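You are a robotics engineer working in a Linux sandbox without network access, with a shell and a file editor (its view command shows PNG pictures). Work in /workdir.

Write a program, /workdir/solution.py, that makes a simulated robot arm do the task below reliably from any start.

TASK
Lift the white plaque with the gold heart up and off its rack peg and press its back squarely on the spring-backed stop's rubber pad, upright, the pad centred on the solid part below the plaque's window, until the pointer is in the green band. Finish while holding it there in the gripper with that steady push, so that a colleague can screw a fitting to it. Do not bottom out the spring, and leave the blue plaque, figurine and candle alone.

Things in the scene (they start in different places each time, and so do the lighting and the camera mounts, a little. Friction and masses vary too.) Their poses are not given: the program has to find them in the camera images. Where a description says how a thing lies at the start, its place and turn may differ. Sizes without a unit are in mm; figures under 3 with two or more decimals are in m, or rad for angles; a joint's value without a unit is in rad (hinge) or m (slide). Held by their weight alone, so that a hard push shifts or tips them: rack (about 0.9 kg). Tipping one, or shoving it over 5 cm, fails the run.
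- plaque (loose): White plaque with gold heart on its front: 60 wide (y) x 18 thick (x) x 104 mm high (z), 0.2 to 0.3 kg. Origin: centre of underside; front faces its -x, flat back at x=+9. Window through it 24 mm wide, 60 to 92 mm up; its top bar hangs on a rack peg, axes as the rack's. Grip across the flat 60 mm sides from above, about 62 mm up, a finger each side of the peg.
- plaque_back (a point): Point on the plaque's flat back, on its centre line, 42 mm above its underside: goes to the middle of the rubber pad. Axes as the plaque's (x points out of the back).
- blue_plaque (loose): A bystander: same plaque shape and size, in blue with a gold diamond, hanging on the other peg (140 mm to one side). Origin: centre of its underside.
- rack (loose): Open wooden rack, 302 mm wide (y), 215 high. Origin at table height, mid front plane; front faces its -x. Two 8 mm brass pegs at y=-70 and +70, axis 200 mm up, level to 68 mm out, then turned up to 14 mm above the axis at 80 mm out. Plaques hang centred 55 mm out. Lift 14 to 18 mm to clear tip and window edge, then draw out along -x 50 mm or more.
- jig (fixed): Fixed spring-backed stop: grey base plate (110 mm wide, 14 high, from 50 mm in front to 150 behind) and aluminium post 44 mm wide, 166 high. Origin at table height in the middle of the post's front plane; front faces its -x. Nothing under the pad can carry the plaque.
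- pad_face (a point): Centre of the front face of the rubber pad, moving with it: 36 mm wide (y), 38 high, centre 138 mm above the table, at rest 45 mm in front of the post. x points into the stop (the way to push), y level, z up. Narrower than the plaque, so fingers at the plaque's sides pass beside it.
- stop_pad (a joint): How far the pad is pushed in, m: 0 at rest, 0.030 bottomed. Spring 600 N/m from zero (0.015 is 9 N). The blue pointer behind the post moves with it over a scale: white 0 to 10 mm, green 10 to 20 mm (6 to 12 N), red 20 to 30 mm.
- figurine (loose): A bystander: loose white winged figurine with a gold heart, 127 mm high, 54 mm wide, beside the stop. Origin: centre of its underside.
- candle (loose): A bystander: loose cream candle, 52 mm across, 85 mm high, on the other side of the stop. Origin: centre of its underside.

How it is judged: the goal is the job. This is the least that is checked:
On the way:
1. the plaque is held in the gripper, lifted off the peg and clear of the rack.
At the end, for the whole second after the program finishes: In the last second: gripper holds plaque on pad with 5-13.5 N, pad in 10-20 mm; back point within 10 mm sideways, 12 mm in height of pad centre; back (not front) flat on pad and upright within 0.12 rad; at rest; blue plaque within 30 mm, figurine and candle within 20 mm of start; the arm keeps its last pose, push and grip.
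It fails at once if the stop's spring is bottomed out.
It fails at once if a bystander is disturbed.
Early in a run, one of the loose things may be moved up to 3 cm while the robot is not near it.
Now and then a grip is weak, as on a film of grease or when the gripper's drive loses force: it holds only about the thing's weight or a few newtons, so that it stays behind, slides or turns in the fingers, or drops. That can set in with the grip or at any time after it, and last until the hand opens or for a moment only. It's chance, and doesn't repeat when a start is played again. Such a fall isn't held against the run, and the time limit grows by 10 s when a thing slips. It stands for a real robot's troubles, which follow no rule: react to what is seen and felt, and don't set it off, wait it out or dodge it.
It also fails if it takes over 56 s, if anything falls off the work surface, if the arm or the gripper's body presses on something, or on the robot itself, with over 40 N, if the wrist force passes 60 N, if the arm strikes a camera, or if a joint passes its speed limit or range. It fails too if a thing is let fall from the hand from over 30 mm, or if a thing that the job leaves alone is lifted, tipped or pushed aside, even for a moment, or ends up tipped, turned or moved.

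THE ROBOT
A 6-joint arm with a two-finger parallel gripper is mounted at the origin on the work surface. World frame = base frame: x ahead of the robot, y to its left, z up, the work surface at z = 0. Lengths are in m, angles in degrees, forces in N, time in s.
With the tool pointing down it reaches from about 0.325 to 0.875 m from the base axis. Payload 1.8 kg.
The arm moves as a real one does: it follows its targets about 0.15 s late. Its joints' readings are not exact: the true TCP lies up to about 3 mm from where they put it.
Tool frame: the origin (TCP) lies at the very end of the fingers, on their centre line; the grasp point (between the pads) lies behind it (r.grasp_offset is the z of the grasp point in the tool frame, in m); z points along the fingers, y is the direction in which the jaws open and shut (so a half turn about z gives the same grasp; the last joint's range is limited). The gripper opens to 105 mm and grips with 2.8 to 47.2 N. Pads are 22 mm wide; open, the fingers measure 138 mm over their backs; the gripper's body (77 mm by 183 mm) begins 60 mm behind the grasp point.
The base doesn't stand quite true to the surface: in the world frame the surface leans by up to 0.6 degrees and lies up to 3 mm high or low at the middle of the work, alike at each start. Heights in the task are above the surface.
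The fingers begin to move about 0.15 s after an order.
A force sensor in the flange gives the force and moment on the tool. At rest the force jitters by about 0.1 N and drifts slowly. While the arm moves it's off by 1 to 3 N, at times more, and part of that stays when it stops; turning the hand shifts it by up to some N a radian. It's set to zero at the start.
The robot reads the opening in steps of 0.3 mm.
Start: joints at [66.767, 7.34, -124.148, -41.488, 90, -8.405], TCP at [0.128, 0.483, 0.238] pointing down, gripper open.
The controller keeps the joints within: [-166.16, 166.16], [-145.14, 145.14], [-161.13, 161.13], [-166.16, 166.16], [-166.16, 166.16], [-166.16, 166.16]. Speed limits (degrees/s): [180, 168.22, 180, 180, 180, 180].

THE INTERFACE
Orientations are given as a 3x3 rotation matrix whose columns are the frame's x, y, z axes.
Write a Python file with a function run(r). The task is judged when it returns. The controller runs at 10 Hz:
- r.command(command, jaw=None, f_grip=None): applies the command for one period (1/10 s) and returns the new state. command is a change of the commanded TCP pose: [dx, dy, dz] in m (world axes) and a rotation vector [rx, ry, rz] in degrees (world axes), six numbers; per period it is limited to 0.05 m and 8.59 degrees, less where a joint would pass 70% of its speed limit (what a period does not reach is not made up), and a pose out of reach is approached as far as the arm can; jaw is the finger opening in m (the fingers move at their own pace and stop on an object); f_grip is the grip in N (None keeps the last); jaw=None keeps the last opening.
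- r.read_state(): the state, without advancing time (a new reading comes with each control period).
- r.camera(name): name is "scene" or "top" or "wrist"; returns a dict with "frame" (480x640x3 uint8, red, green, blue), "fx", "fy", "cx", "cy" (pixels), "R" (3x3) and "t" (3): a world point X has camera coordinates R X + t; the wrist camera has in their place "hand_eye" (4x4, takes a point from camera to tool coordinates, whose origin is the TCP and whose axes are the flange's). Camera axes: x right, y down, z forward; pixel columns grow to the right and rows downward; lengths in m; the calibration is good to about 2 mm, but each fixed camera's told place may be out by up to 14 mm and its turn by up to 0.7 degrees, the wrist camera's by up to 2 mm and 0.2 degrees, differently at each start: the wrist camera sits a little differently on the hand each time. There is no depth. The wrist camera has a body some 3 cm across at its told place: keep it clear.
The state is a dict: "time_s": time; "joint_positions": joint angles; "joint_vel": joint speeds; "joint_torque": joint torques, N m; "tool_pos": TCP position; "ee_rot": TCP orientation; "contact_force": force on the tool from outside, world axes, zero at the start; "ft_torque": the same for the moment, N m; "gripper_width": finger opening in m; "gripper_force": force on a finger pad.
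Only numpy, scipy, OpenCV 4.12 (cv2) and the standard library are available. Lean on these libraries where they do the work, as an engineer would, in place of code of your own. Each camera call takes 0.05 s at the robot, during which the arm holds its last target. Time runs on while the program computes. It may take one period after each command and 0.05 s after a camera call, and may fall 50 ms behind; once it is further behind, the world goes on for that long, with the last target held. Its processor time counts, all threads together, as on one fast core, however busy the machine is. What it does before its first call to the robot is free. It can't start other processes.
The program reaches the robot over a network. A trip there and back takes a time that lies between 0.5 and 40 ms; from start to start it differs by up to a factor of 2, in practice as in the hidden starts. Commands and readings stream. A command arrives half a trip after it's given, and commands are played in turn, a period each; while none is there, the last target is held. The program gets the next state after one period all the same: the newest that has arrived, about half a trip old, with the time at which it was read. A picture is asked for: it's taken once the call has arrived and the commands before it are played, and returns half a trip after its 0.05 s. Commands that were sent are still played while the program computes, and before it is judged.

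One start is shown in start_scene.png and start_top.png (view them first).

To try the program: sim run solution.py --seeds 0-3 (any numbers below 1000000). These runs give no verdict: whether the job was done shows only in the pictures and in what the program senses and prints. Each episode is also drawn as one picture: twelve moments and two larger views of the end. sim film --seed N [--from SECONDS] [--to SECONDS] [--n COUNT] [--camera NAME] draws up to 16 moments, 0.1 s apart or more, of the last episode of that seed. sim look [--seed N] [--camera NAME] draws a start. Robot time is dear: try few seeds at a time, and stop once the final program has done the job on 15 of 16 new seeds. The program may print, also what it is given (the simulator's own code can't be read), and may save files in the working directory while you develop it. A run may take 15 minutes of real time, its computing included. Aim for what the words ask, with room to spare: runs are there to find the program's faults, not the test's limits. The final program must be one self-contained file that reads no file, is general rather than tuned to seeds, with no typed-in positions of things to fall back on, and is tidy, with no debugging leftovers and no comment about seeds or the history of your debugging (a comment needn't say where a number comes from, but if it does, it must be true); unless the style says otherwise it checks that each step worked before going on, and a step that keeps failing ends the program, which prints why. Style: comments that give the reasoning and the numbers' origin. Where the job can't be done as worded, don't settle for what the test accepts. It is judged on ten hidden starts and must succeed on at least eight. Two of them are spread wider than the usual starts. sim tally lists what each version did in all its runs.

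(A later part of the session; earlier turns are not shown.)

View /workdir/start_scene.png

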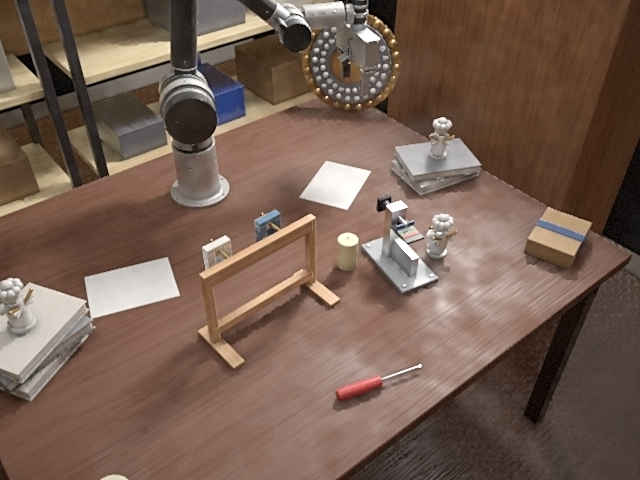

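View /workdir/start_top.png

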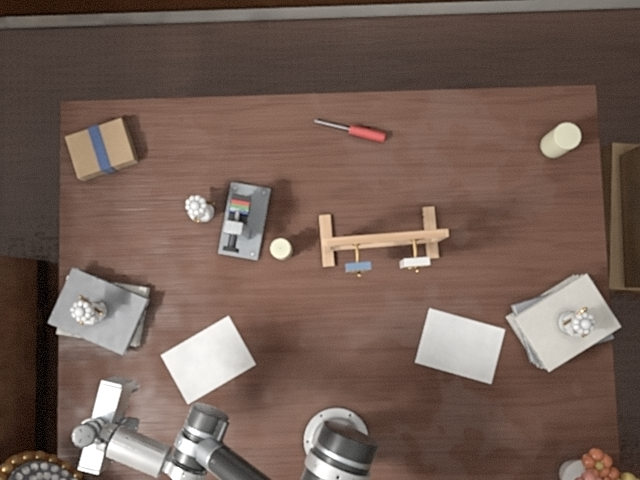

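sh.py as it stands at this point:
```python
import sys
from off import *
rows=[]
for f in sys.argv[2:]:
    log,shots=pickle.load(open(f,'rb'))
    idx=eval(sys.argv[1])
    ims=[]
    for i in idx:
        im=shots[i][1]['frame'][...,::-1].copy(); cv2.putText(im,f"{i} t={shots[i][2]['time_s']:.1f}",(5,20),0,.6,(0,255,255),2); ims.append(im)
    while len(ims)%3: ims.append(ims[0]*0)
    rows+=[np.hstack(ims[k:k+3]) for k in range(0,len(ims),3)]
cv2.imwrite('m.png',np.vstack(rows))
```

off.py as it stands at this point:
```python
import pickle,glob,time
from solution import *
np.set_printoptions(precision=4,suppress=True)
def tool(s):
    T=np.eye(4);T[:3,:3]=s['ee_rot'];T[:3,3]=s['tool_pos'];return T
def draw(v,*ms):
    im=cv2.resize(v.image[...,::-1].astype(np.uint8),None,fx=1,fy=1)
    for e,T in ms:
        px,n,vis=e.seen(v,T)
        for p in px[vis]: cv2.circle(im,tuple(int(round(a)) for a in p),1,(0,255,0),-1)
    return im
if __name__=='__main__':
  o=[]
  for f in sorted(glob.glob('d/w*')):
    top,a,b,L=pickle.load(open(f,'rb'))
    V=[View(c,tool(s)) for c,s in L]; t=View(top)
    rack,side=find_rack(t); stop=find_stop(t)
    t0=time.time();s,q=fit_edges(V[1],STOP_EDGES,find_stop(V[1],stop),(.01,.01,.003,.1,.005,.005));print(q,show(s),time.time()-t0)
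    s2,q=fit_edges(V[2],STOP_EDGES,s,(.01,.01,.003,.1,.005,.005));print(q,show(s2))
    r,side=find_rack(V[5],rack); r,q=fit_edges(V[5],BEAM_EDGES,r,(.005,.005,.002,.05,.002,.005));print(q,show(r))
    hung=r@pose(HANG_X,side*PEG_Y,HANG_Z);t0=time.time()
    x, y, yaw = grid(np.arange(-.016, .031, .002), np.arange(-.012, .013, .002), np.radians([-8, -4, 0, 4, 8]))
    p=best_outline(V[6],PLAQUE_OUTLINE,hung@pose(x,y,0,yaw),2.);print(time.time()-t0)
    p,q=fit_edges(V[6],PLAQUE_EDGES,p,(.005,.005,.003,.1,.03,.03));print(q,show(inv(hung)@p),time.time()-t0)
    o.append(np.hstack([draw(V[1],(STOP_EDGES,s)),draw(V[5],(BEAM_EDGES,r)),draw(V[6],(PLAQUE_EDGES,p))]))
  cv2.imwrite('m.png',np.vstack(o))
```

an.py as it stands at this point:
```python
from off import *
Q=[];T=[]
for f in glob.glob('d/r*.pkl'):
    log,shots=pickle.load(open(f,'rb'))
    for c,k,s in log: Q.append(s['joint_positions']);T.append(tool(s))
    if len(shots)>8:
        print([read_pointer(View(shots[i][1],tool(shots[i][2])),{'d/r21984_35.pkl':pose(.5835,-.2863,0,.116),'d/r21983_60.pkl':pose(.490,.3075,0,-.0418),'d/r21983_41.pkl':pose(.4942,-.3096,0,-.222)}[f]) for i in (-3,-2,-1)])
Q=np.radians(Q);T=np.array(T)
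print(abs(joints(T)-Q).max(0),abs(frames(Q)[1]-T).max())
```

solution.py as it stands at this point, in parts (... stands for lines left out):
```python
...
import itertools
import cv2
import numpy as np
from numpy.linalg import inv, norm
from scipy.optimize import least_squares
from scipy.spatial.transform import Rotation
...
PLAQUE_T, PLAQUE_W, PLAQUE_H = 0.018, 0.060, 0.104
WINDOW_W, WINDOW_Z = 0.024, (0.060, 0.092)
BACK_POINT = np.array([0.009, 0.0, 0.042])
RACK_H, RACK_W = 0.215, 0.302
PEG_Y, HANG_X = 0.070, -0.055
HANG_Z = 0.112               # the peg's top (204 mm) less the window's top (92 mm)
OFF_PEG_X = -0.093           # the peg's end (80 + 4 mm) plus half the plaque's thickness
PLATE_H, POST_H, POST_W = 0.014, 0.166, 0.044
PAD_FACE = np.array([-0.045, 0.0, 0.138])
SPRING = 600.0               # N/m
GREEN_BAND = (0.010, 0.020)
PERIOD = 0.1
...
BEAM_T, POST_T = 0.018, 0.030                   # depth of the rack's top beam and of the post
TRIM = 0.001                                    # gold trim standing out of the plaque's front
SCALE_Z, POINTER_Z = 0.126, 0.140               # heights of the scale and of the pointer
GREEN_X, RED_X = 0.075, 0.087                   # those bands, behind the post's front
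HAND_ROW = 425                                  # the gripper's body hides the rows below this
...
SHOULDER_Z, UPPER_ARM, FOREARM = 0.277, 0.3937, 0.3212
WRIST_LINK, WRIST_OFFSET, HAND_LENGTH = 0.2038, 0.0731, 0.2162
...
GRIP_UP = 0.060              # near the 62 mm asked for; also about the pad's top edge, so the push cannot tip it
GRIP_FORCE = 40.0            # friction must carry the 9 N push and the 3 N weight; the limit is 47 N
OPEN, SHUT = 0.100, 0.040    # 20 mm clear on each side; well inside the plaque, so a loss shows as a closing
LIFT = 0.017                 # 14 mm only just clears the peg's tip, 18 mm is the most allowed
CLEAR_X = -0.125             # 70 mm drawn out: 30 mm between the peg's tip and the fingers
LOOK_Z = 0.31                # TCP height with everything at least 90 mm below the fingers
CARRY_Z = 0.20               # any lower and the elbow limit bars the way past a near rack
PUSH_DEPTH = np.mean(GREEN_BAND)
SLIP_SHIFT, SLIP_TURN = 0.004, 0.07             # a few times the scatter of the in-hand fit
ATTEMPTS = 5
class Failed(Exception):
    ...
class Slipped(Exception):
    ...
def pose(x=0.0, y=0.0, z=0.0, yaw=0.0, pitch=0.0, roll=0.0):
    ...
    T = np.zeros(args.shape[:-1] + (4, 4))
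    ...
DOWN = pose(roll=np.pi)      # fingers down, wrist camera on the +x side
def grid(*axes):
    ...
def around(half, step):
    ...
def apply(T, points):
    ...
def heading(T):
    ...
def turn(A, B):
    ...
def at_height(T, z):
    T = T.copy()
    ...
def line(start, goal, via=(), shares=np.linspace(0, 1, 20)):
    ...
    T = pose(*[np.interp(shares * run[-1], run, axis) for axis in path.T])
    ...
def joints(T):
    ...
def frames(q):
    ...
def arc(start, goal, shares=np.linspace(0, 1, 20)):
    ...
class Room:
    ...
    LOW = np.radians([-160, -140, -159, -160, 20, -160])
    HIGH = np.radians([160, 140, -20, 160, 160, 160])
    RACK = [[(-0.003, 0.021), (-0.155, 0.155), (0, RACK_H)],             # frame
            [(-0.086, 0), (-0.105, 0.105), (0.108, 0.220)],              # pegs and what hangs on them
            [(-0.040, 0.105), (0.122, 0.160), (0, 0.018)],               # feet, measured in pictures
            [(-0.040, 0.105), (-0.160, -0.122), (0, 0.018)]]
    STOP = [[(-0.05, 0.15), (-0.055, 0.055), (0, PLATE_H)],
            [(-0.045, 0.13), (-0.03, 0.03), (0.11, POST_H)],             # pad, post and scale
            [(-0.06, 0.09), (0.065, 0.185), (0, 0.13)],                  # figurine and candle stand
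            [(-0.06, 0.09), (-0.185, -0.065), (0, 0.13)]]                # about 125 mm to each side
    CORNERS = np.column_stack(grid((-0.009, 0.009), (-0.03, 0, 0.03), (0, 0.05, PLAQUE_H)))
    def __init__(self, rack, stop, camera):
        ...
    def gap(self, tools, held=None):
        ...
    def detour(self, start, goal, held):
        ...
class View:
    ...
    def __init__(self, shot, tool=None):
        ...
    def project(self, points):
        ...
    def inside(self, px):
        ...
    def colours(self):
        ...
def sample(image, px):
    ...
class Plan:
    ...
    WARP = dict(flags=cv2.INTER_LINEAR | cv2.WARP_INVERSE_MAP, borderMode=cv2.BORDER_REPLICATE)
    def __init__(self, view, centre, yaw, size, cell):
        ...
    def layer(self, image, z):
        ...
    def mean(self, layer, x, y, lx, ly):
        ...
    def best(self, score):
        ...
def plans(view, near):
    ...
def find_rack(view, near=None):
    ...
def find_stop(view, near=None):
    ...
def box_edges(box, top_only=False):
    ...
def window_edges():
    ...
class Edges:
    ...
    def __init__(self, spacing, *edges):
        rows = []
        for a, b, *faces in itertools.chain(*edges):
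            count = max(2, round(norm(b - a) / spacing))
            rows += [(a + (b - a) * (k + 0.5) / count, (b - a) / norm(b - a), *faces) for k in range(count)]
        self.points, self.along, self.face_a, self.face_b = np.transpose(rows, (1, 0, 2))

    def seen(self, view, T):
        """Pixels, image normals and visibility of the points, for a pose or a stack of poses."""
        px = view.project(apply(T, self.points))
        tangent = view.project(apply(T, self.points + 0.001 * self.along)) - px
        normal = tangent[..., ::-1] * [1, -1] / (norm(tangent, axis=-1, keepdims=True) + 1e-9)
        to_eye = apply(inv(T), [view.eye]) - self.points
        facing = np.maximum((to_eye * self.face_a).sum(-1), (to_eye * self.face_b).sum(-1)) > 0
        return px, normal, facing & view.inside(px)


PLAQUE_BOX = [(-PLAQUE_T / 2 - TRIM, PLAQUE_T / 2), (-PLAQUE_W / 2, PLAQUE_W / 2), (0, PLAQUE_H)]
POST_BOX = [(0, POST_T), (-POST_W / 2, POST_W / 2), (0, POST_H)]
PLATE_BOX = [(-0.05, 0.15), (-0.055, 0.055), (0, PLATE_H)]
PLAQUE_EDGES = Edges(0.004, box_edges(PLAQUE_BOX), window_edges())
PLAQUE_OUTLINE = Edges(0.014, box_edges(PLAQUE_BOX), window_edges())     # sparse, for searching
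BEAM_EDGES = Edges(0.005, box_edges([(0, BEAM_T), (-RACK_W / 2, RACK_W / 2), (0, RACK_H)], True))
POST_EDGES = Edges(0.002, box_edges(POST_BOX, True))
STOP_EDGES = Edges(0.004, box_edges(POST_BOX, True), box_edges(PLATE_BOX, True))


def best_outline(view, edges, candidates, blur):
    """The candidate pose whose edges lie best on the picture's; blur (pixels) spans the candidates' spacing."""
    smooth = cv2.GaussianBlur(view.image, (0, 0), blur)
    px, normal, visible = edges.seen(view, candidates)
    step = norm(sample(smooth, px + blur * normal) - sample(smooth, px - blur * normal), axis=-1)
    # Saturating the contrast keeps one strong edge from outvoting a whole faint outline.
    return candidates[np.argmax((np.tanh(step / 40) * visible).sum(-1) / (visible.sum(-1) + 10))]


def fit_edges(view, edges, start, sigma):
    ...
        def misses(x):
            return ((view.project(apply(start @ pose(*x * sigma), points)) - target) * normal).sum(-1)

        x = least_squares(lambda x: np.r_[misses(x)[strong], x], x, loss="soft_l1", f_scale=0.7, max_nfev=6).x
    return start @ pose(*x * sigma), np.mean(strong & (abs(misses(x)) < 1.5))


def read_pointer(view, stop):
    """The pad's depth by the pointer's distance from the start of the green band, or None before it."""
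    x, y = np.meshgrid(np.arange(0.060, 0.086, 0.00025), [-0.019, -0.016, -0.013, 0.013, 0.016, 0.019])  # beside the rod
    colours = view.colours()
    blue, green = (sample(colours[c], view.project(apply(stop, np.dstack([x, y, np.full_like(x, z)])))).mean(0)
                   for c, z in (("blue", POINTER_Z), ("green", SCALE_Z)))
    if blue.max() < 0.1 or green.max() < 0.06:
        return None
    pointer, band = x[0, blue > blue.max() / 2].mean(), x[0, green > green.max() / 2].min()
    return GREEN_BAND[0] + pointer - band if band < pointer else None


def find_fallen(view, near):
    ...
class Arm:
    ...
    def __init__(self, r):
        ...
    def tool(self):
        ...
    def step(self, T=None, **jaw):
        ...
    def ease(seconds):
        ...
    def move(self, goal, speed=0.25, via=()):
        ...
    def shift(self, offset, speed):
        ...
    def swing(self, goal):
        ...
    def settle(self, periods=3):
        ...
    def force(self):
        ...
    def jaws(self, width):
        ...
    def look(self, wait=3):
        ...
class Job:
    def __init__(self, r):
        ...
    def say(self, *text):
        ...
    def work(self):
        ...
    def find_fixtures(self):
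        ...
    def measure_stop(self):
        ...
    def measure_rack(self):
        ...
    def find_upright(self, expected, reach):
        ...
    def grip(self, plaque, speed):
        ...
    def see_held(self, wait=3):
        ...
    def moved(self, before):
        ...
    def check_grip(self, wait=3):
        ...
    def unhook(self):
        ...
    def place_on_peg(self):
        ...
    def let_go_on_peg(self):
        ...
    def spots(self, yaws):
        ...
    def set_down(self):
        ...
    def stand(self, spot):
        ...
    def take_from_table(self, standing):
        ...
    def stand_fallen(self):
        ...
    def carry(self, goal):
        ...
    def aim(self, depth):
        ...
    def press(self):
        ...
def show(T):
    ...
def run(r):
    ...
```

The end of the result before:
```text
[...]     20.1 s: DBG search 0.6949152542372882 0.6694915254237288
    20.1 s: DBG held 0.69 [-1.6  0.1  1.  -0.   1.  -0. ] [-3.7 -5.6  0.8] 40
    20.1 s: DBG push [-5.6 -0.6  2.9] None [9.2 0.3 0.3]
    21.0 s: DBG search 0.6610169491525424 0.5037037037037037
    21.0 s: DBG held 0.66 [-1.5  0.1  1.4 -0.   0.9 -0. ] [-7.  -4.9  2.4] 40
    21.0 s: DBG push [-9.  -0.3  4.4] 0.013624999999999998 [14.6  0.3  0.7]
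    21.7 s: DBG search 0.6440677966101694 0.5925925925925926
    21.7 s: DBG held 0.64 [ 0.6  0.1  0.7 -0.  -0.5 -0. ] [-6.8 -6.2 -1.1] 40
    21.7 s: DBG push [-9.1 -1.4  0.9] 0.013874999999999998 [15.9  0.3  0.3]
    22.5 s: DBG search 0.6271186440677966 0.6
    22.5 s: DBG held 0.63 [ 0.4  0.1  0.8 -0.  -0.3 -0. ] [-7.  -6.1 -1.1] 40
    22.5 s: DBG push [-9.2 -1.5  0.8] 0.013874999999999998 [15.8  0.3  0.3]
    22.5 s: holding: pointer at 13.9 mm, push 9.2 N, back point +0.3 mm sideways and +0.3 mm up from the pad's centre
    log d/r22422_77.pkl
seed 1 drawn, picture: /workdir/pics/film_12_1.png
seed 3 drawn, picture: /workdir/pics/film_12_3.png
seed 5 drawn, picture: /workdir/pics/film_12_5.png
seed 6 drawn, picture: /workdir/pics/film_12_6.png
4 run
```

```bash
cd /workdir; python3 sh.py "range(4,13)" d/r22431_9.pkl; cat > lg.py <<'E'
import sys,pickle,numpy as np
np.set_printoptions(suppress=True,precision=1,linewidth=200)
log,shots=pickle.load(open(sys.argv[1],'rb'))
for c,k,s in log:
    if float(sys.argv[2])<=s['time_s']<=float(sys.argv[3]): print(f"{s['time_s']:.2f}",c[:3]*1e3,s['tool_pos']*1e3,s['contact_force'],round(s['gripper_width']*1e3,1),round(s['gripper_force'],1),k)
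E
python3 lg.py d/r22431_9.pkl 7.5 15.5
```

View /workdir/m.png

```text
7.58 [  0.2   0.3 -11.8] [ 423.3 -132.   228.8] [ 0.2 -2.7 -0.1] 105.3 0.0 {}
7.68 [  0.2   0.3 -12.3] [ 423.4 -131.8  217.8] [-0.7 -2.4  0. ] 105.3 0.0 {}
7.78 [  0.2   0.3 -11.8] [ 423.6 -131.5  205.8] [-0.3 -3.1  0.1] 105.3 0.0 {}
7.88 [  0.2   0.2 -10.3] [ 423.6 -131.2  193.7] [ 0.1 -2.8  0.6] 105.3 0.0 {}
7.98 [ 0.1  0.2 -8.1] [ 423.6 -130.8  182.4] [-0.7 -2.4 -0. ] 105.3 0.0 {}
8.08 [ 0.1  0.1 -5.1] [ 423.5 -130.5  173. ] [ 0.5 -2.3 -0.2] 105.3 0.0 {}
8.18 [ 0.   0.  -1.7] [ 423.4 -130.2  166.2] [ 0.1 -3.1 -0.5] 105.3 0.0 {}
8.28 [0. 0. 0.] [ 423.5 -130.2  163. ] [ 0.2 -2.  -0.2] 105.3 0.0 {}
8.38 [0. 0. 0.] [ 423.8 -130.3  162.7] [-0.1 -2.7  0.2] 105.3 0.0 {'jaw': 0.04, 'f_grip': 40.0}
8.48 [0. 0. 0.] [ 424.1 -130.4  163. ] [-0.  -2.4 -0.4] 102.2 0.0 {}
8.58 [0. 0. 0.] [ 424.1 -130.4  163. ] [-0.2 -2.4 -0.5] 86.1 0.0 {}
8.68 [0. 0. 0.] [ 424.1 -130.4  163. ] [-0.2 -2.  -0.5] 67.6 0.0 {}
8.78 [0. 0. 0.] [ 424.2 -130.2  163. ] [-0.4 -2.   0. ] 59.7 40.0 {}
8.88 [0. 0. 0.] [ 424.2 -130.2  163.1] [-0.5 -2.4 -0.3] 59.7 40.0 {}
8.98 [0. 0. 0.] [ 424.2 -130.2  163. ] [ 0.2 -1.7 -0.5] 60.0 6.4 {}
9.14 [0.  0.  0.8] [ 424.2 -130.2  163. ] [-0.1 -1.8 -0.7] 60.0 5.6 {}
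9.24 [0.  0.  2.4] [ 424.2 -130.2  163. ] [-0.1 -1.7 -0.6] 60.0 5.6 {}
9.34 [0.  0.  3.4] [ 423.7 -130.   162.8] [-0.2 -3.3 -0.1] 60.0 5.6 {}
9.44 [0.  0.  3.8] [ 421.2 -128.7  163.2] [ 0.2 -2.7 -1.3] 60.0 5.6 {}
9.54 [0.  0.  3.4] [ 421.1 -128.6  167.7] [ 0.2 -2.1 -1.2] 60.0 5.6 {}
9.64 [0.  0.  2.4] [ 422.6 -129.4  173.5] [-0.3 -1.3 -1.5] 60.0 5.6 {}
9.74 [0.  0.  0.8] [ 423.2 -129.7  177.1] [ 0.2 -2.7 -3.1] 59.7 40.0 {}
9.84 [0. 0. 0.] [ 423.5 -129.9  178.9] [ 0.  -2.4 -3.4] 59.7 40.0 {}
9.94 [0. 0. 0.] [ 423.7 -130.   179.4] [ 0.1 -2.4 -2.9] 59.7 40.0 {}
10.22 [ 0.3 -0.1  0. ] [ 424.  -130.1  179.5] [-0.  -2.4 -3.3] 59.7 40.0 {}
10.32 [ 0.6 -0.2  0. ] [ 424.2 -130.2  179.8] [-0.3 -2.5 -3.5] 59.7 40.0 {}
10.42 [ 0.3 -0.1  0. ] [ 424.8 -130.5  180.3] [-0.7 -2.4 -3.6] 59.7 40.0 {}
10.52 [ 0.   0.  -0.8] [ 425.3 -130.7  180.7] [-0.3 -2.  -3.1] 59.7 40.0 {}
10.62 [ 0.   0.  -1.6] [ 425.2 -130.9  180.7] [-0.6 -2.3 -3.3] 59.7 40.0 {}
10.72 [ 0.   0.  -0.8] [ 425.1 -130.9  180.2] [ 0.2 -2.5 -3.5] 59.7 40.0 {}
10.82 [0. 0. 0.] [ 425.8 -131.2  179.2] [ 0.1 -2.2 -2.6] 59.7 40.0 {}
10.92 [0. 0. 0.] [ 426.2 -131.4  178.1] [-0.4 -2.5 -2.7] 59.7 40.0 {'jaw': 0.1, 'f_grip': 40.0}
11.02 [0. 0. 0.] [ 426.7 -131.6  178.1] [ 0.3 -2.4 -0.2] 62.8 0.0 {}
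11.12 [0. 0. 0.] [ 426.9 -131.8  178.4] [ 0.3 -2.3 -0.4] 78.9 0.0 {}
11.22 [0. 0. 0.] [ 427.  -131.8  178.4] [-0.1 -2.4 -0.8] 95.7 0.0 {}
11.32 [0. 0. 0.] [ 427.  -131.8  178.4] [-0.2 -2.6 -0.5] 99.5 0.0 {}
11.42 [0. 0. 0.] [ 426.1 -131.3  177.6] [-0.  -2.5 -0.5] 99.8 0.0 {}
11.52 [0.  0.  5.7] [ 425.8 -131.2  177.4] [ 0.1 -2.2 -0.8] 100.2 0.0 {}
11.62 [ 0.  0. 15.] [ 423.6 -130.1  176.3] [ 1.  -2.8 -0.8] 100.2 0.0 {}
11.72 [ 0.   0.  18.5] [ 420.5 -128.5  181.9] [-0.4 -1.6 -2.3] 100.2 0.0 {}
11.82 [ 0.  0. 15.] [ 421.7 -129.1  198.8] [-0.3 -2.5 -2.2] 100.2 0.0 {}
11.92 [0.  0.  5.7] [ 422.8 -129.7  216.5] [ 0.9 -2.1  0.2] 100.2 0.0 {}
12.02 [-0.6 -0.5  3.2] [ 423.2 -129.9  227.9] [ 0.1 -2.5 -0.5] 100.2 0.0 {}
12.12 [-1.1 -0.9  6.3] [ 422.8 -129.7  232.9] [ 0.4 -2.  -0.7] 100.2 0.0 {}
12.22 [-0.6 -0.5  3.2] [ 422.8 -129.9  238.6] [-0.7 -2.8 -0.8] 100.2 0.0 {}
12.32 [0. 0. 0.] [ 423.3 -130.2  244.9] [-0.2 -2.2 -0.9] 100.2 0.0 {}
12.42 [0. 0. 0.] [ 423.5 -130.4  248.2] [ 0.3 -2.4 -0.6] 100.2 0.0 {}
12.52 [0. 0. 0.] [ 423.4 -130.3  248.5] [ 0.  -2.4 -1.2] 100.2 0.0 {}
12.73 [ 0.1 -0.  -1.7] [ 423.3 -131.2  248.7] [-0.1 -2.3 -1.1] 100.2 0.0 {}
12.83 [ 0.2 -0.1 -5. ] [ 423.1 -131.9  248.7] [-0.2 -2.3 -0.6] 100.2 0.0 {}
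12.93 [ 0.3 -0.1 -7.8] [ 425.5 -133.6  250.2] [ 0.8 -1.7  0.2] 100.2 0.0 {}
13.03 [  0.3  -0.2 -10. ] [ 426.1 -134.1  244. ] [ 0.4 -2.3  0.4] 100.2 0.0 {}
13.13 [  0.4  -0.2 -11.4] [ 425.6 -134.   233.2] [ 0.  -2.4  0.4] 100.2 0.0 {}
13.23 [  0.4  -0.2 -11.9] [ 426.1 -134.3  222.3] [-0.5 -3.  -0.2] 100.2 0.0 {}
13.33 [  0.4  -0.2 -11.4] [ 426.6 -134.5  210.6] [-0.5 -2.6  0.4] 100.2 0.0 {}
13.43 [  0.3  -0.2 -10. ] [ 426.9 -134.7  198.8] [ 0.7 -2.7  0.2] 100.2 0.0 {}
13.53 [ 0.3 -0.1 -7.8] [ 427.1 -134.9  187.8] [-0.4 -2.7 -1.3] 100.2 0.0 {}
13.63 [ 0.2 -0.1 -5. ] [ 427.3 -134.9  178.6] [ 0.3 -2.3 -0.3] 100.2 0.0 {}
13.73 [ 0.1 -0.  -1.7] [ 427.2 -134.9  171.9] [-0.3 -3.1 -0.4] 100.2 0.0 {}
13.83 [0. 0. 0.] [ 426.6 -134.7  167.7] [ 0.8 -2.4 -0.2] 100.2 0.0 {}
13.93 [0. 0. 0.] [ 426.3 -134.5  166.4] [ 0.1 -2.3 -0.2] 100.2 0.0 {'jaw': 0.04, 'f_grip': 40.0}
14.03 [0. 0. 0.] [ 426.2 -134.5  166.4] [-0.1 -2.2  0. ] 96.7 0.0 {}
14.13 [0. 0. 0.] [ 426.1 -134.4  166.4] [ 0.  -2.  -0.3] 80.9 0.0 {}
14.23 [0. 0. 0.] [ 426.1 -134.3  166.3] [1.9 1.1 0. ] 62.1 0.8 {}
14.33 [0. 0. 0.] [ 426.1 -134.5  166.2] [-1.  -1.4  3.7] 60.0 39.8 {}
14.43 [0. 0. 0.] [ 426.3 -134.5  166.2] [-1.  -1.4  5.8] 60.0 39.8 {}
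14.53 [0. 0. 0.] [ 426.3 -134.6  166.2] [-1.5 -1.6  5.5] 60.0 39.8 {}
14.82 [-1.3  0.3  0. ] [ 426.3 -134.6  166.2] [-1.6 -1.6  5.5] 60.0 39.8 {}
14.92 [-3.6  1.   0. ] [ 426.1 -134.5  166.1] [ 0.4 -4.9  7.4] 60.0 39.8 {}
15.02 [-5.2  1.4  0. ] [ 424.8 -134.4  165.8] [ 0.5 -1.2 19. ] 60.0 39.8 {}
15.12 [-5.8  1.5  0. ] [ 420.9 -133.7  165.4] [ 1.4 -5.8 17. ] 60.0 39.8 {}
15.22 [-5.2  1.4  0. ] [ 414.9 -132.2  164.8] [ 0.1 -5.3 13.2] 60.0 39.8 {}
15.32 [-3.6  1.   0. ] [ 408.9 -130.4  164.1] [-0.5 -4.4  9.4] 60.0 39.8 {}
15.42 [-1.3  0.3  0. ] [ 404.  -128.9  163.5] [ 0.3 -3.8  6.5] 60.0 39.8 {}
```

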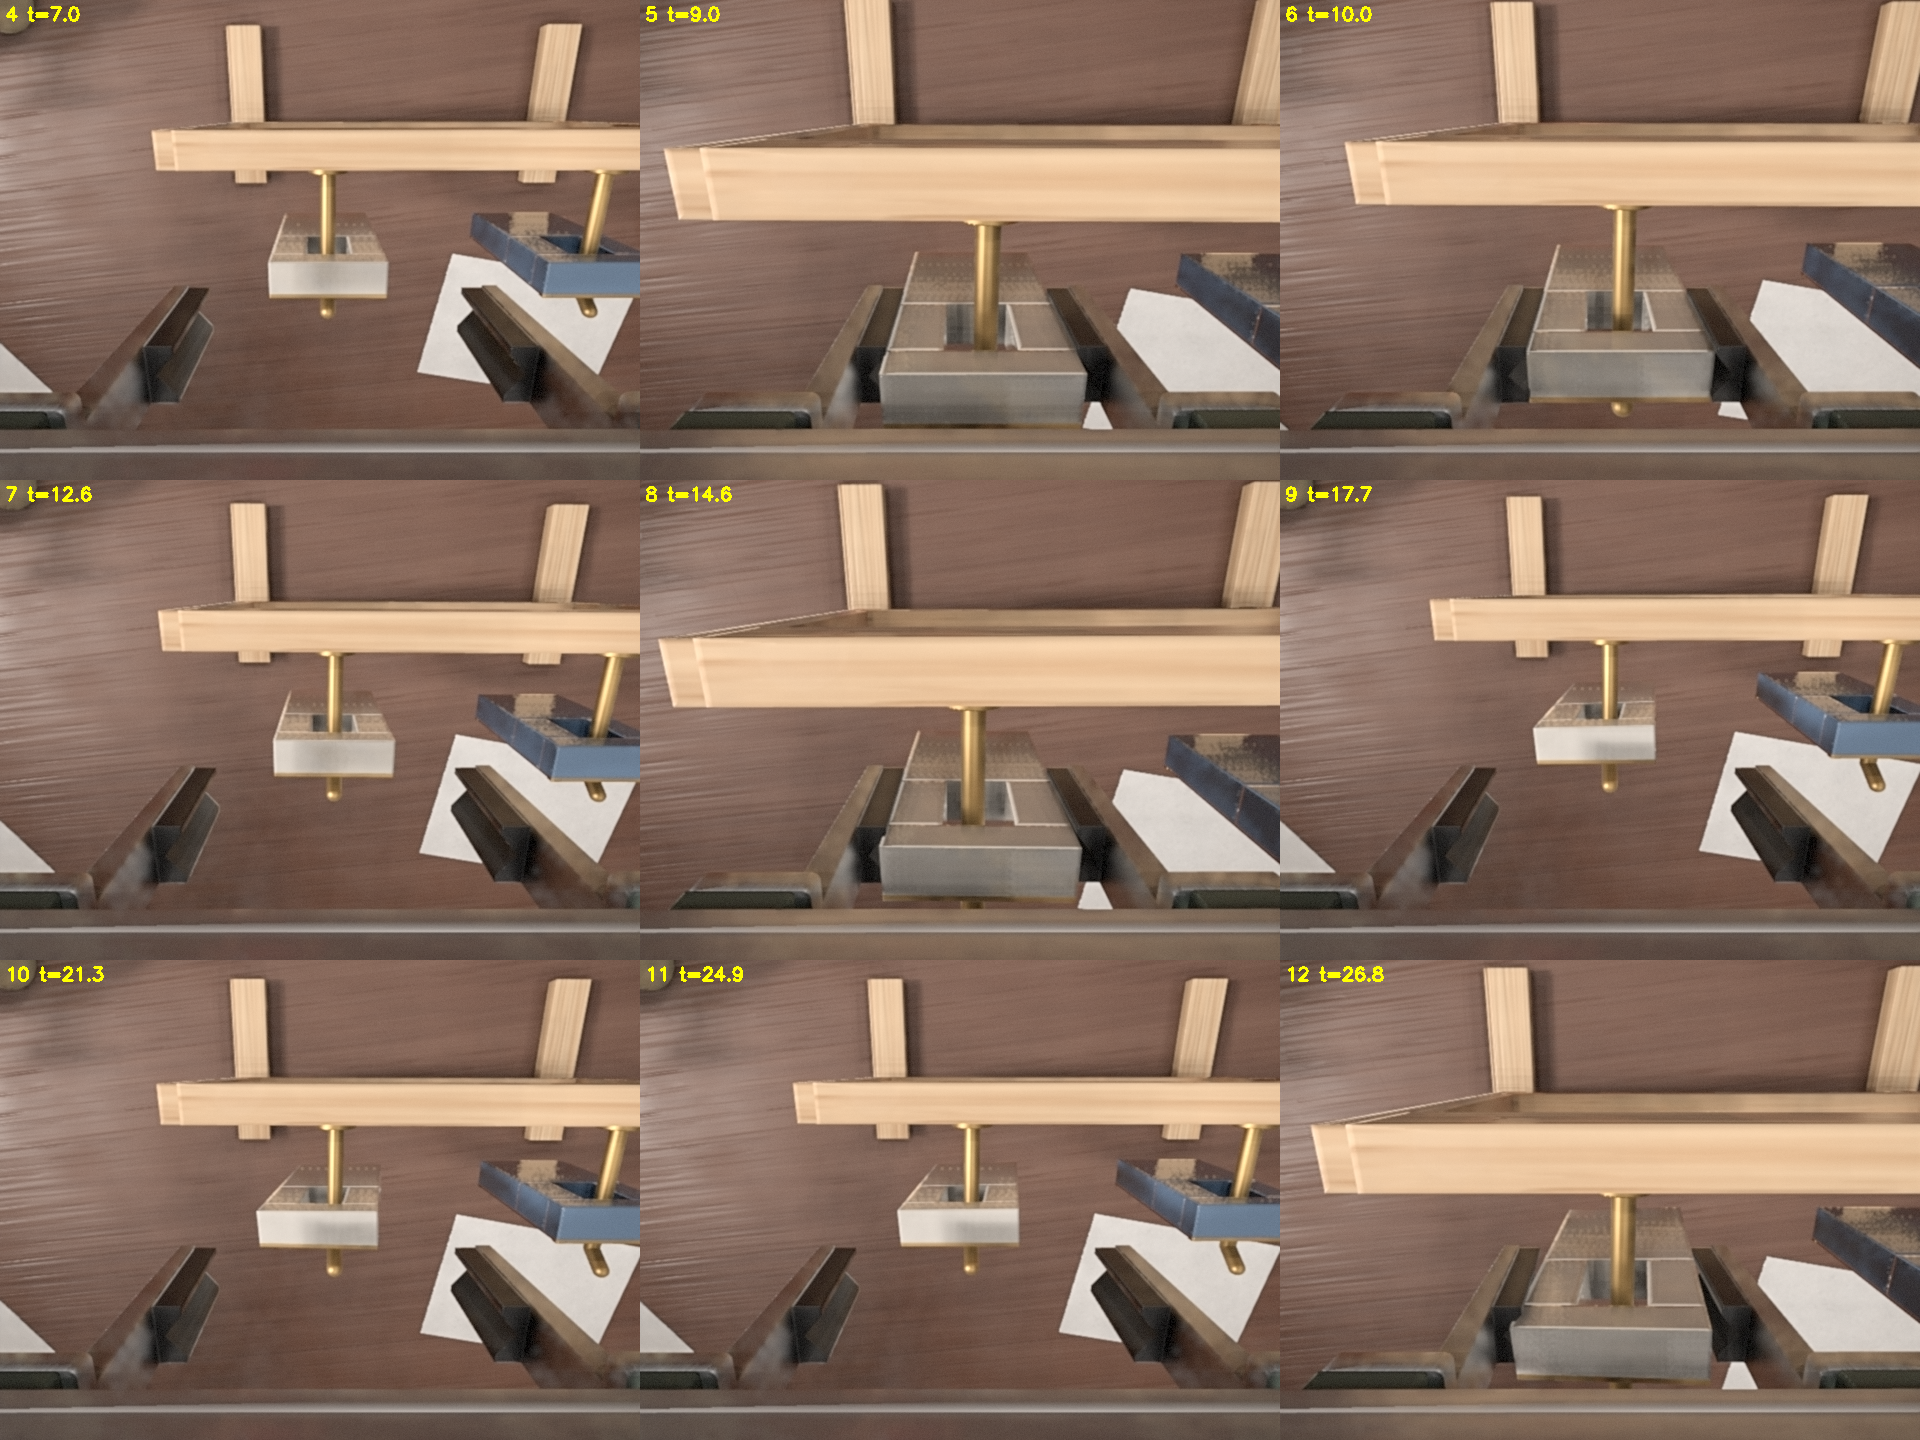

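```bash
cd /workdir; python3 - <<'E'
s=open('solution.py').read()
a=s.index("def best_outline"); b=s.index("def read_pointer")
s=s[:a]+'''def support(view, edges, T, blur):
    """Length (pixels) of the model's edges that the picture bears out, less a charge for all it predicts.

    The charge makes a pose that explains much beat one that shows few edges and meets some by chance.
    """
    smooth = cv2.GaussianBlur(view.image, (0, 0), blur)
    px, normal, length = edges.seen(view, T)
    across, along = (norm(sample(smooth, px + blur * d) - sample(smooth, px - blur * d), axis=-1)
                     for d in (normal, normal[..., ::-1] * [1, -1]))
    # Saturating the contrast keeps one strong edge from outvoting a whole faint outline.
    return ((np.tanh(np.maximum(across - 2 * along, 0) / 25) - 0.25) * length).sum(-1)


def best_outline(view, edges, candidates, blur):
    """The candidate pose with most support; blur (pixels) spans the candidates' spacing."""
    return candidates[np.argmax(support(view, edges, candidates, blur))]


def fit_edges(view, edges, start, sigma):
    """Refine a pose on the picture's edges; return it and the share of the edges' length that agrees.

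    sigma is how far x, y, z, yaw, pitch and roll may be from the start, in the model's axes.
    """
    smooth = cv2.GaussianBlur(view.image, (0, 0), 0.8)
    sigma, x = np.array(sigma), np.zeros(6)
    for reach in (6, 4, 3):                            # pixels searched to each side of an edge
        px, normal, length = edges.seen(view, start @ pose(*x * sigma))
        visible = length > 0
        if visible.sum() < 20:
            return start, 0.0
        px, normal, length, points = px[visible], normal[visible], length[visible], edges.points[visible]
        offsets = around(reach + 0.5, 0.25)
        # Averaging along the edge quietens noise and wood grain.
        profile = np.mean([sample(smooth, (px + normal[:, ::-1] * [k, -k])[:, None] + offsets[:, None] * normal[:, None])
                           for k in (-3, -1.5, 0, 1.5, 3)], axis=0)
        step, offsets = norm(profile[:, 4:] - profile[:, :-4], axis=-1), offsets[2:-2]
        pick = np.argmax(step * np.exp(-0.5 * (offsets / reach) ** 2), axis=1)
        strong = step[np.arange(len(pick)), pick] > 6  # grey levels per pixel: above the noise
        target = px + offsets[pick, None] * normal

        def misses(x):
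            return ((view.project(apply(start @ pose(*x * sigma), points)) - target) * normal).sum(-1)

        x = least_squares(lambda x: np.r_[misses(x)[strong], x], x, loss="soft_l1", f_scale=0.7, max_nfev=6).x
    return start @ pose(*x * sigma), np.average(strong & (abs(misses(x)) < 1.5), weights=length)


def find_held(view, expected):
    """The plaque's pose between the fingers, and its agreement with the picture.

    The flat pads leave the plaque free only to slide and turn in their plane.
    """
    free = (0.005, 0.001, 0.005, 1e-4, 0.1, 1e-4)
    x, z, pitch = grid(around(0.016, 0.002), np.arange(-0.048, 0.013, 0.003), np.radians(around(24, 4)))
    slides = expected @ pose(x, 0, z + GRIP_UP, pitch=pitch) @ pose(z=-GRIP_UP)
    fits = [fit_edges(view, PLAQUE_EDGES, start, free) for start in (expected, best_outline(view, PLAQUE_OUTLINE, slides, 2.5))]
    near, far = support(view, PLAQUE_EDGES, np.array([fit[0] for fit in fits]), 1.2)
    DBG.append((near,far))
    return fits[int(far > near + 40)]                  # a jump has to explain clearly more

DBG=[]
'''+s[b:]
s=s.replace('''            rows += [(a + (b - a) * (k + 0.5) / count, (b - a) / norm(b - a), *faces) for k in range(count)]''','''            rows += [(a + (b - a) * (k + 0.5) / count, (b - a) / count, *faces) for k in range(count)]''')
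s=s.replace('''        """Pixels, image normals and visibility of the points, for a pose or a stack of poses."""''','''        """Each point's pixel, image normal and stretch of edge in pixels (0 if hidden), for one pose or many."""''')
s=s.replace('''        tangent = view.project(apply(T, self.points + 0.001 * self.along)) - px
        normal = tangent[..., ::-1] * [1, -1] / (norm(tangent, axis=-1, keepdims=True) + 1e-9)
''','''        tangent = view.project(apply(T, self.points + self.along)) - px
        length = norm(tangent, axis=-1) + 1e-9
        normal = tangent[..., ::-1] * [1, -1] / length[..., None]
''').replace("return px, normal, facing & view.inside(px)","return px, normal, length * (facing & view.inside(px))")
open('solution.py','w').write(s)
E
sed -i 's/px\[vis\]/px[vis>0]/' off.py
cat > an.py <<'E'
from off import *
import solution
G=pose(z=GRIP_UP)@DOWN@pose(z=.0115);ims=[]
for f in sorted(glob.glob('d/r*.pkl')):
    log,shots=pickle.load(open(f,'rb'));print(f)
    for i,(n,c,s) in enumerate(shots):
        if n=='wrist' and s['gripper_width']<.065:
            v=View(c,tool(s));e=v.tool@inv(G);t=time.time()
            p,q=find_held(v,e);t=time.time()-t
            p2,q2=find_held(v,e@pose(.007,0,.012+GRIP_UP,pitch=.15)@pose(z=-GRIP_UP))
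            sh=lambda p:show(pose(z=-GRIP_UP)@inv(e)@p@pose(z=GRIP_UP))[[0,1,2,4]]
            print(i,sh(p),round(q,2),np.round(DBG[-2]),sh(p2),round(q2,2),np.round(DBG[-1]),round(t,2))
E
python3 an.py
```

```text
d/r21983_41.pkl
4 [ 0.1  0.  -2.8 -0.4] 0.72 [401. 422.] [ 0.1  0.  -2.8 -0.4] 0.78 [-21. 422.] 0.15
5 [-0.1  0.  -2.8 -0.1] 0.84 [442. 445.] [-0.1  0.  -2.8 -0. ] 0.85 [-26. 444.] 0.2
6 [-0.1  0.2 -2.8  0.1] 0.8 [481. 538.] [-0.1  0.2 -2.7  0.1] 0.81 [ 93. 542.] 0.15
7 [ 0.4  0.1 -1.7 -0.7] 0.84 [494. 494.] [ 0.5  0.1 -1.7 -0.9] 0.85 [ 36. 497.] 0.13
8 [-0.   0.1 -1.6 -0.2] 0.82 [543. 543.] [-0.1  0.1 -1.6 -0.1] 0.82 [212. 540.] 0.13
9 [ 0.1  0.1 -1.7 -0.5] 0.78 [505. 503.] [-0.   0.1 -1.6 -0.2] 0.8 [116. 497.] 0.14
10 [ 0.1  0.1 -1.8 -0.4] 0.81 [537. 537.] [-0.2  0.1 -1.5  0.4] 0.8 [213. 501.] 0.16
11 [ 0.1  0.1 -1.8 -0.4] 0.8 [513. 513.] [ 0.1  0.1 -1.7 -0.3] 0.8 [183. 510.] 0.12
d/r21983_60.pkl
4 [-1.4  1.7 -2.4 -0.3] 0.89 [565. 437.] [  7.4   2.   -1.5 -11.6] 0.43 [188. 330.] 0.13
5 [-1.2  1.7 -2.  -0.2] 0.86 [611. 467.] [-1.3  1.6 -2.2 -0.2] 0.87 [198. 605.] 0.13
6 [-1.1  1.7 -1.8 -0.1] 0.89 [691. 691.] [-1.1  1.7 -1.8 -0.1] 0.88 [151. 692.] 0.14
7 [-1.   1.7 -2.2 -0.6] 0.83 [592. 584.] [ 0.1  1.7 -4.6 -3.9] 0.73 [179. 583.] 0.13
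8 [-1.   1.7 -2.2 -0.5] 0.81 [594. 584.] [-1.1  1.7 -2.2 -0.5] 0.81 [188. 592.] 0.13
9 [-1.1  1.7 -2.2 -0.3] 0.8 [597. 422.] [-1.1  1.7 -2.4 -0.5] 0.8 [153. 593.] 0.13
10 [-1.1  1.7 -2.2 -0.3] 0.79 [604. 476.] [ 0.5  1.7 -4.5 -4.2] 0.6 [155. 498.] 0.13
11 [-0.5  1.8 -2.7 -1.6] 0.7 [573. 552.] [-0.3  1.7 -3.8 -2.6] 0.75 [181. 591.] 0.14
d/r21984_35.pkl
4 [ 0.4 -0.3 -3.5 -0.7] 0.84 [549. 392.] [ 0.5 -0.3 -4.  -0.5] 0.75 [ 46. 386.] 0.14
5 [ 0.4 -0.3 -3.6 -0.8] 0.89 [568. 484.] [ 0.5 -0.3 -3.8 -0.5] 0.64 [ 53. 438.] 0.14
6 [ 0.4 -0.2 -3.5 -0.6] 0.87 [662. 608.] [ 0.7 -0.2 -3.6 -0.2] 0.85 [ 46. 615.] 0.12
7 [ 0.3 -0.3 -3.7 -0.7] 0.81 [510. 491.] [-1.6 -0.3 -2.7  3.3] 0.7 [ 36. 485.] 0.12
8 [-0.  -0.3 -3.6 -0.2] 0.84 [520. 395.] [ 0.1 -0.3 -4.  -0.7] 0.82 [ -9. 521.] 0.15
9 [ 0.1 -0.3 -3.9 -0.5] 0.82 [495. 375.] [ 0.2 -0.3 -4.9 -0.4] 0.61 [ 12. 380.] 0.12
10 [-0.  -0.4 -3.8 -0.2] 0.82 [518. 353.] [ 0.2 -0.3 -4.7 -0.1] 0.61 [  4. 389.] 0.12
11 [ 0.  -0.3 -3.5 -0.1] 0.81 [506. 365.] [ 1.9 -0.5 -6.3 -3.6] 0.7 [  1. 338.] 0.13
d/r22162_2.pkl
d/r22422_77.pkl
5 [-0.6 -0.3  1.9 -0.2] 0.78 [299. 300.] [-0.6 -0.3  1.9 -0.2] 0.77 [-77. 300.] 0.13
6 [-0.6 -0.3  1.9 -0.2] 0.88 [317. 319.] [-0.6 -0.3  2.  -0.3] 0.89 [-52. 320.] 0.12
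7 [-0.7 -0.3  2.1 -0. ] 0.77 [281. 286.] [-0.7 -0.2  2.1 -0. ] 0.77 [-85. 291.] 0.2
8 [-0.7 -0.3  1.8 -0.2] 0.71 [246. 244.] [-0.7 -0.3  1.9 -0.1] 0.71 [-152.  245.] 0.21
9 [-0.4 -0.3  1.9 -0.6] 0.74 [223. 225.] [-0.4 -0.3  1.8 -0.6] 0.72 [-131.  224.] 0.13
10 [-0.2 -0.2  2.1 -0.5] 0.84 [343. 344.] [-0.2 -0.2  2.2 -0.5] 0.88 [-144.  340.] 0.12
11 [-0.5 -0.3  2.2  0. ] 0.9 [390. 386.] [-0.7 -0.3  2.7 -0.3] 0.85 [-32. 376.] 0.12
12 [-0.6 -0.3  1.6 -0.4] 0.72 [271. 267.] [-0.9 -0.2  2.3 -0.3] 0.69 [-113.  284.] 0.12
13 [-0.4 -0.3  1.9 -0.4] 0.73 [277. 200.] [-0.6 -0.2  2.4 -0.7] 0.7 [-99. 286.] 0.13
14 [-0.4 -0.3  2.  -0.4] 0.75 [278. 243.] [-0.6 -0.2  2.3 -0.6] 0.73 [-106.  272.] 0.12
15 [-0.3 -0.2  2.1 -0.5] 0.7 [274. 284.] [ 1.3 -0.2  1.3 -3.8] 0.64 [-115.  281.] 0.13
16 [-0.2 -0.2  2.  -0.6] 0.72 [274. 286.] [ 1.3 -0.2  1.3 -3.9] 0.64 [-106.  278.] 0.13
d/r22424_7.pkl
5 [-1.   0.1  1.4 -0.4] 0.79 [262. 285.] [-1.   0.1  1.5 -0.4] 0.82 [151. 254.] 0.13
6 [-1.3  0.2  1.1 -0.3] 0.84 [301. 292.] [-0.8  0.   2.1 -0.1] 0.85 [174. 258.] 0.13
7 [-1.   0.3  1.5 -0.4] 0.85 [277. 283.] [-0.9  0.3  1.6 -0.4] 0.84 [180. 265.] 0.12
8 [-1.1  0.2  1.1 -0.5] 0.85 [254. 202.] [-1.7  0.2 12.1 -4.7] 0.55 [124. 244.] 0.12
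9 [-0.2 -0.   2.5 -0.1] 0.77 [271. 279.] [-1.7  0.3 11.9 -4.9] 0.58 [148. 240.] 0.12
10 [-1.   0.2  1.4 -0.5] 0.79 [382. 409.] [-0.8  0.2  1.8 -0.4] 0.82 [257. 359.] 0.12
11 [-0.7  0.3  2.1 -0.1] 0.65 [228. 201.] [ 2.  -0.1  3.   5.3] 0.63 [256. 280.] 0.13
12 [-0.6  0.2  2.2  0.2] 0.74 [245. 191.] [  4.4   0.4  10.1 -14.3] 0.65 [205. 324.] 0.13
13 [  4.2   0.2   9.6 -14.7] 0.66 [279. 345.] [  4.2   0.3   9.5 -14.7] 0.66 [209. 347.] 0.14
14 [-0.6  0.1  2.4 -0.1] 0.72 [269. 193.] [ 2.1 -0.2  4.8  7. ] 0.57 [206. 216.] 0.13
15 [ 1.   0.1  0.7 -3.3] 0.63 [218. 216.] [ 2.3 -0.1  5.1  7. ] 0.6 [206. 218.] 0.13
16 [ 0.9 -0.   1.  -3. ] 0.61 [215. 213.] [ 2.1 -0.1  4.9  7.1] 0.59 [208. 212.] 0.14
17 [ 0.9  0.1  1.  -2.9] 0.66 [221. 220.] [ 2.4 -0.1  5.   6.8] 0.57 [200. 221.] 0.12
18 [ 0.5  0.1  0.9 -2.7] 0.65 [246. 221.] [ 2.3 -0.1  5.1  7. ] 0.58 [213. 221.] 0.12
19 [ 0.7  0.2  1.1 -2.7] 0.64 [237. 222.] [ 2.2 -0.1  5.2  7.2] 0.59 [219. 223.] 0.12
d/r22430_36.pkl
5 [-1.2  1.7 -0.7 -0.4] 0.86 [510. 510.] [-1.2  1.6 -0.8 -0.5] 0.86 [161. 511.] 0.13
6 [-1.1  1.7 -0.6 -0.4] 0.86 [501. 503.] [-1.2  1.6 -1.1 -0.5] 0.75 [192. 491.] 0.13
7 [-1.   1.6 -0.1 -0.1] 0.9 [523. 519.] [-1.8  1.3 -2.1 -0.6] 0.74 [188. 426.] 0.13
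8 [-1.   1.7  0.  -0. ] 0.91 [486. 486.] [-1.4  1.5 -0.9 -0.2] 0.91 [128. 475.] 0.13
9 [-0.9  1.7  0.1 -0. ] 0.96 [583. 588.] [-1.5  1.5 -1.  -0.2] 0.89 [202. 566.] 0.13
10 [-0.9  1.7 -0.2 -0.3] 0.95 [556. 551.] [-1.   1.7 -0.3 -0.4] 0.94 [137. 553.] 0.12
11 [-0.3  1.7 -1.7 -2.3] 0.65 [484. 547.] [-0.3  1.7 -0.9 -1.7] 0.76 [159. 498.] 0.13
12 [-1.   1.7 -0.3 -0.4] 0.9 [518. 518.] [-1.   1.7 -0.4 -0.4] 0.85 [150. 518.] 0.13
13 [-1.   1.7 -0.3 -0.4] 0.84 [519. 477.] [-1.   1.7 -0.4 -0.4] 0.83 [177. 521.] 0.12
14 [-0.   1.7 -2.3 -3.2] 0.72 [513. 590.] [ 0.1  1.7 -2.1 -3.1] 0.73 [117. 592.] 0.13
15 [-0.   1.7 -2.4 -3.2] 0.73 [515. 586.] [ 0.   1.7 -2.2 -3.2] 0.75 [129. 588.] 0.13
16 [-0.1  1.7 -2.4 -3.2] 0.74 [514. 588.] [-0.   1.7 -2.4 -3.2] 0.74 [151. 588.] 0.13
17 [-0.   1.7 -2.4 -3.2] 0.72 [515. 590.] [-0.   1.7 -2.4 -3.2] 0.72 [125. 591.] 0.13
18 [ 0.   1.7 -2.3 -3.2] 0.74 [513. 586.] [ 0.1  1.7 -2.2 -3.2] 0.74 [118. 586.] 0.14
19 [ 0.1  1.7 -2.8 -3.7] 0.67 [515. 591.] [ 0.1  1.7 -2.7 -3.7] 0.68 [144. 592.] 0.14
20 [ 0.3  1.7 -2.5 -3.7] 0.68 [516. 583.] [ 0.2  1.7 -2.7 -3.7] 0.68 [168. 595.] 0.13
21 [ 0.2  1.7 -2.6 -3.7] 0.71 [519. 587.] [ 0.2  1.7 -2.5 -3.7] 0.7 [208. 582.] 0.14
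22 [ 0.1  1.7 -2.8 -3.7] 0.68 [521. 598.] [ 0.2  1.7 -2.5 -3.7] 0.68 [122. 582.] 0.12
23 [ 0.2  1.7 -2.6 -3.7] 0.66 [516. 591.] [ 0.2  1.7 -2.6 -3.7] 0.67 [207. 589.] 0.13
d/r22431_9.pkl
5 [ 0.   0.1  1.3 -0.6] 0.76 [316. 359.] [ 0.1  0.1  1.5 -0.6] 0.76 [ 65. 357.] 0.13
6 [ -0.6   0.2 -12.8  -0.7] 0.77 [ 40. 383.] [ -0.7   0.3 -11.8  -0.9] 0.69 [ 34. 362.] 0.13
8 [-0.2  0.1 -1.6 -0.1] 0.66 [260. 270.] [-1.2  0.3 -4.6 -0.4] 0.63 [ 83. 290.] 0.12
12 [ 0.7  0.1 -7.8 -7.5] 0.49 [ 88. 168.] [ 0.7  0.1 -7.8 -7.5] 0.49 [117. 166.] 0.12
```

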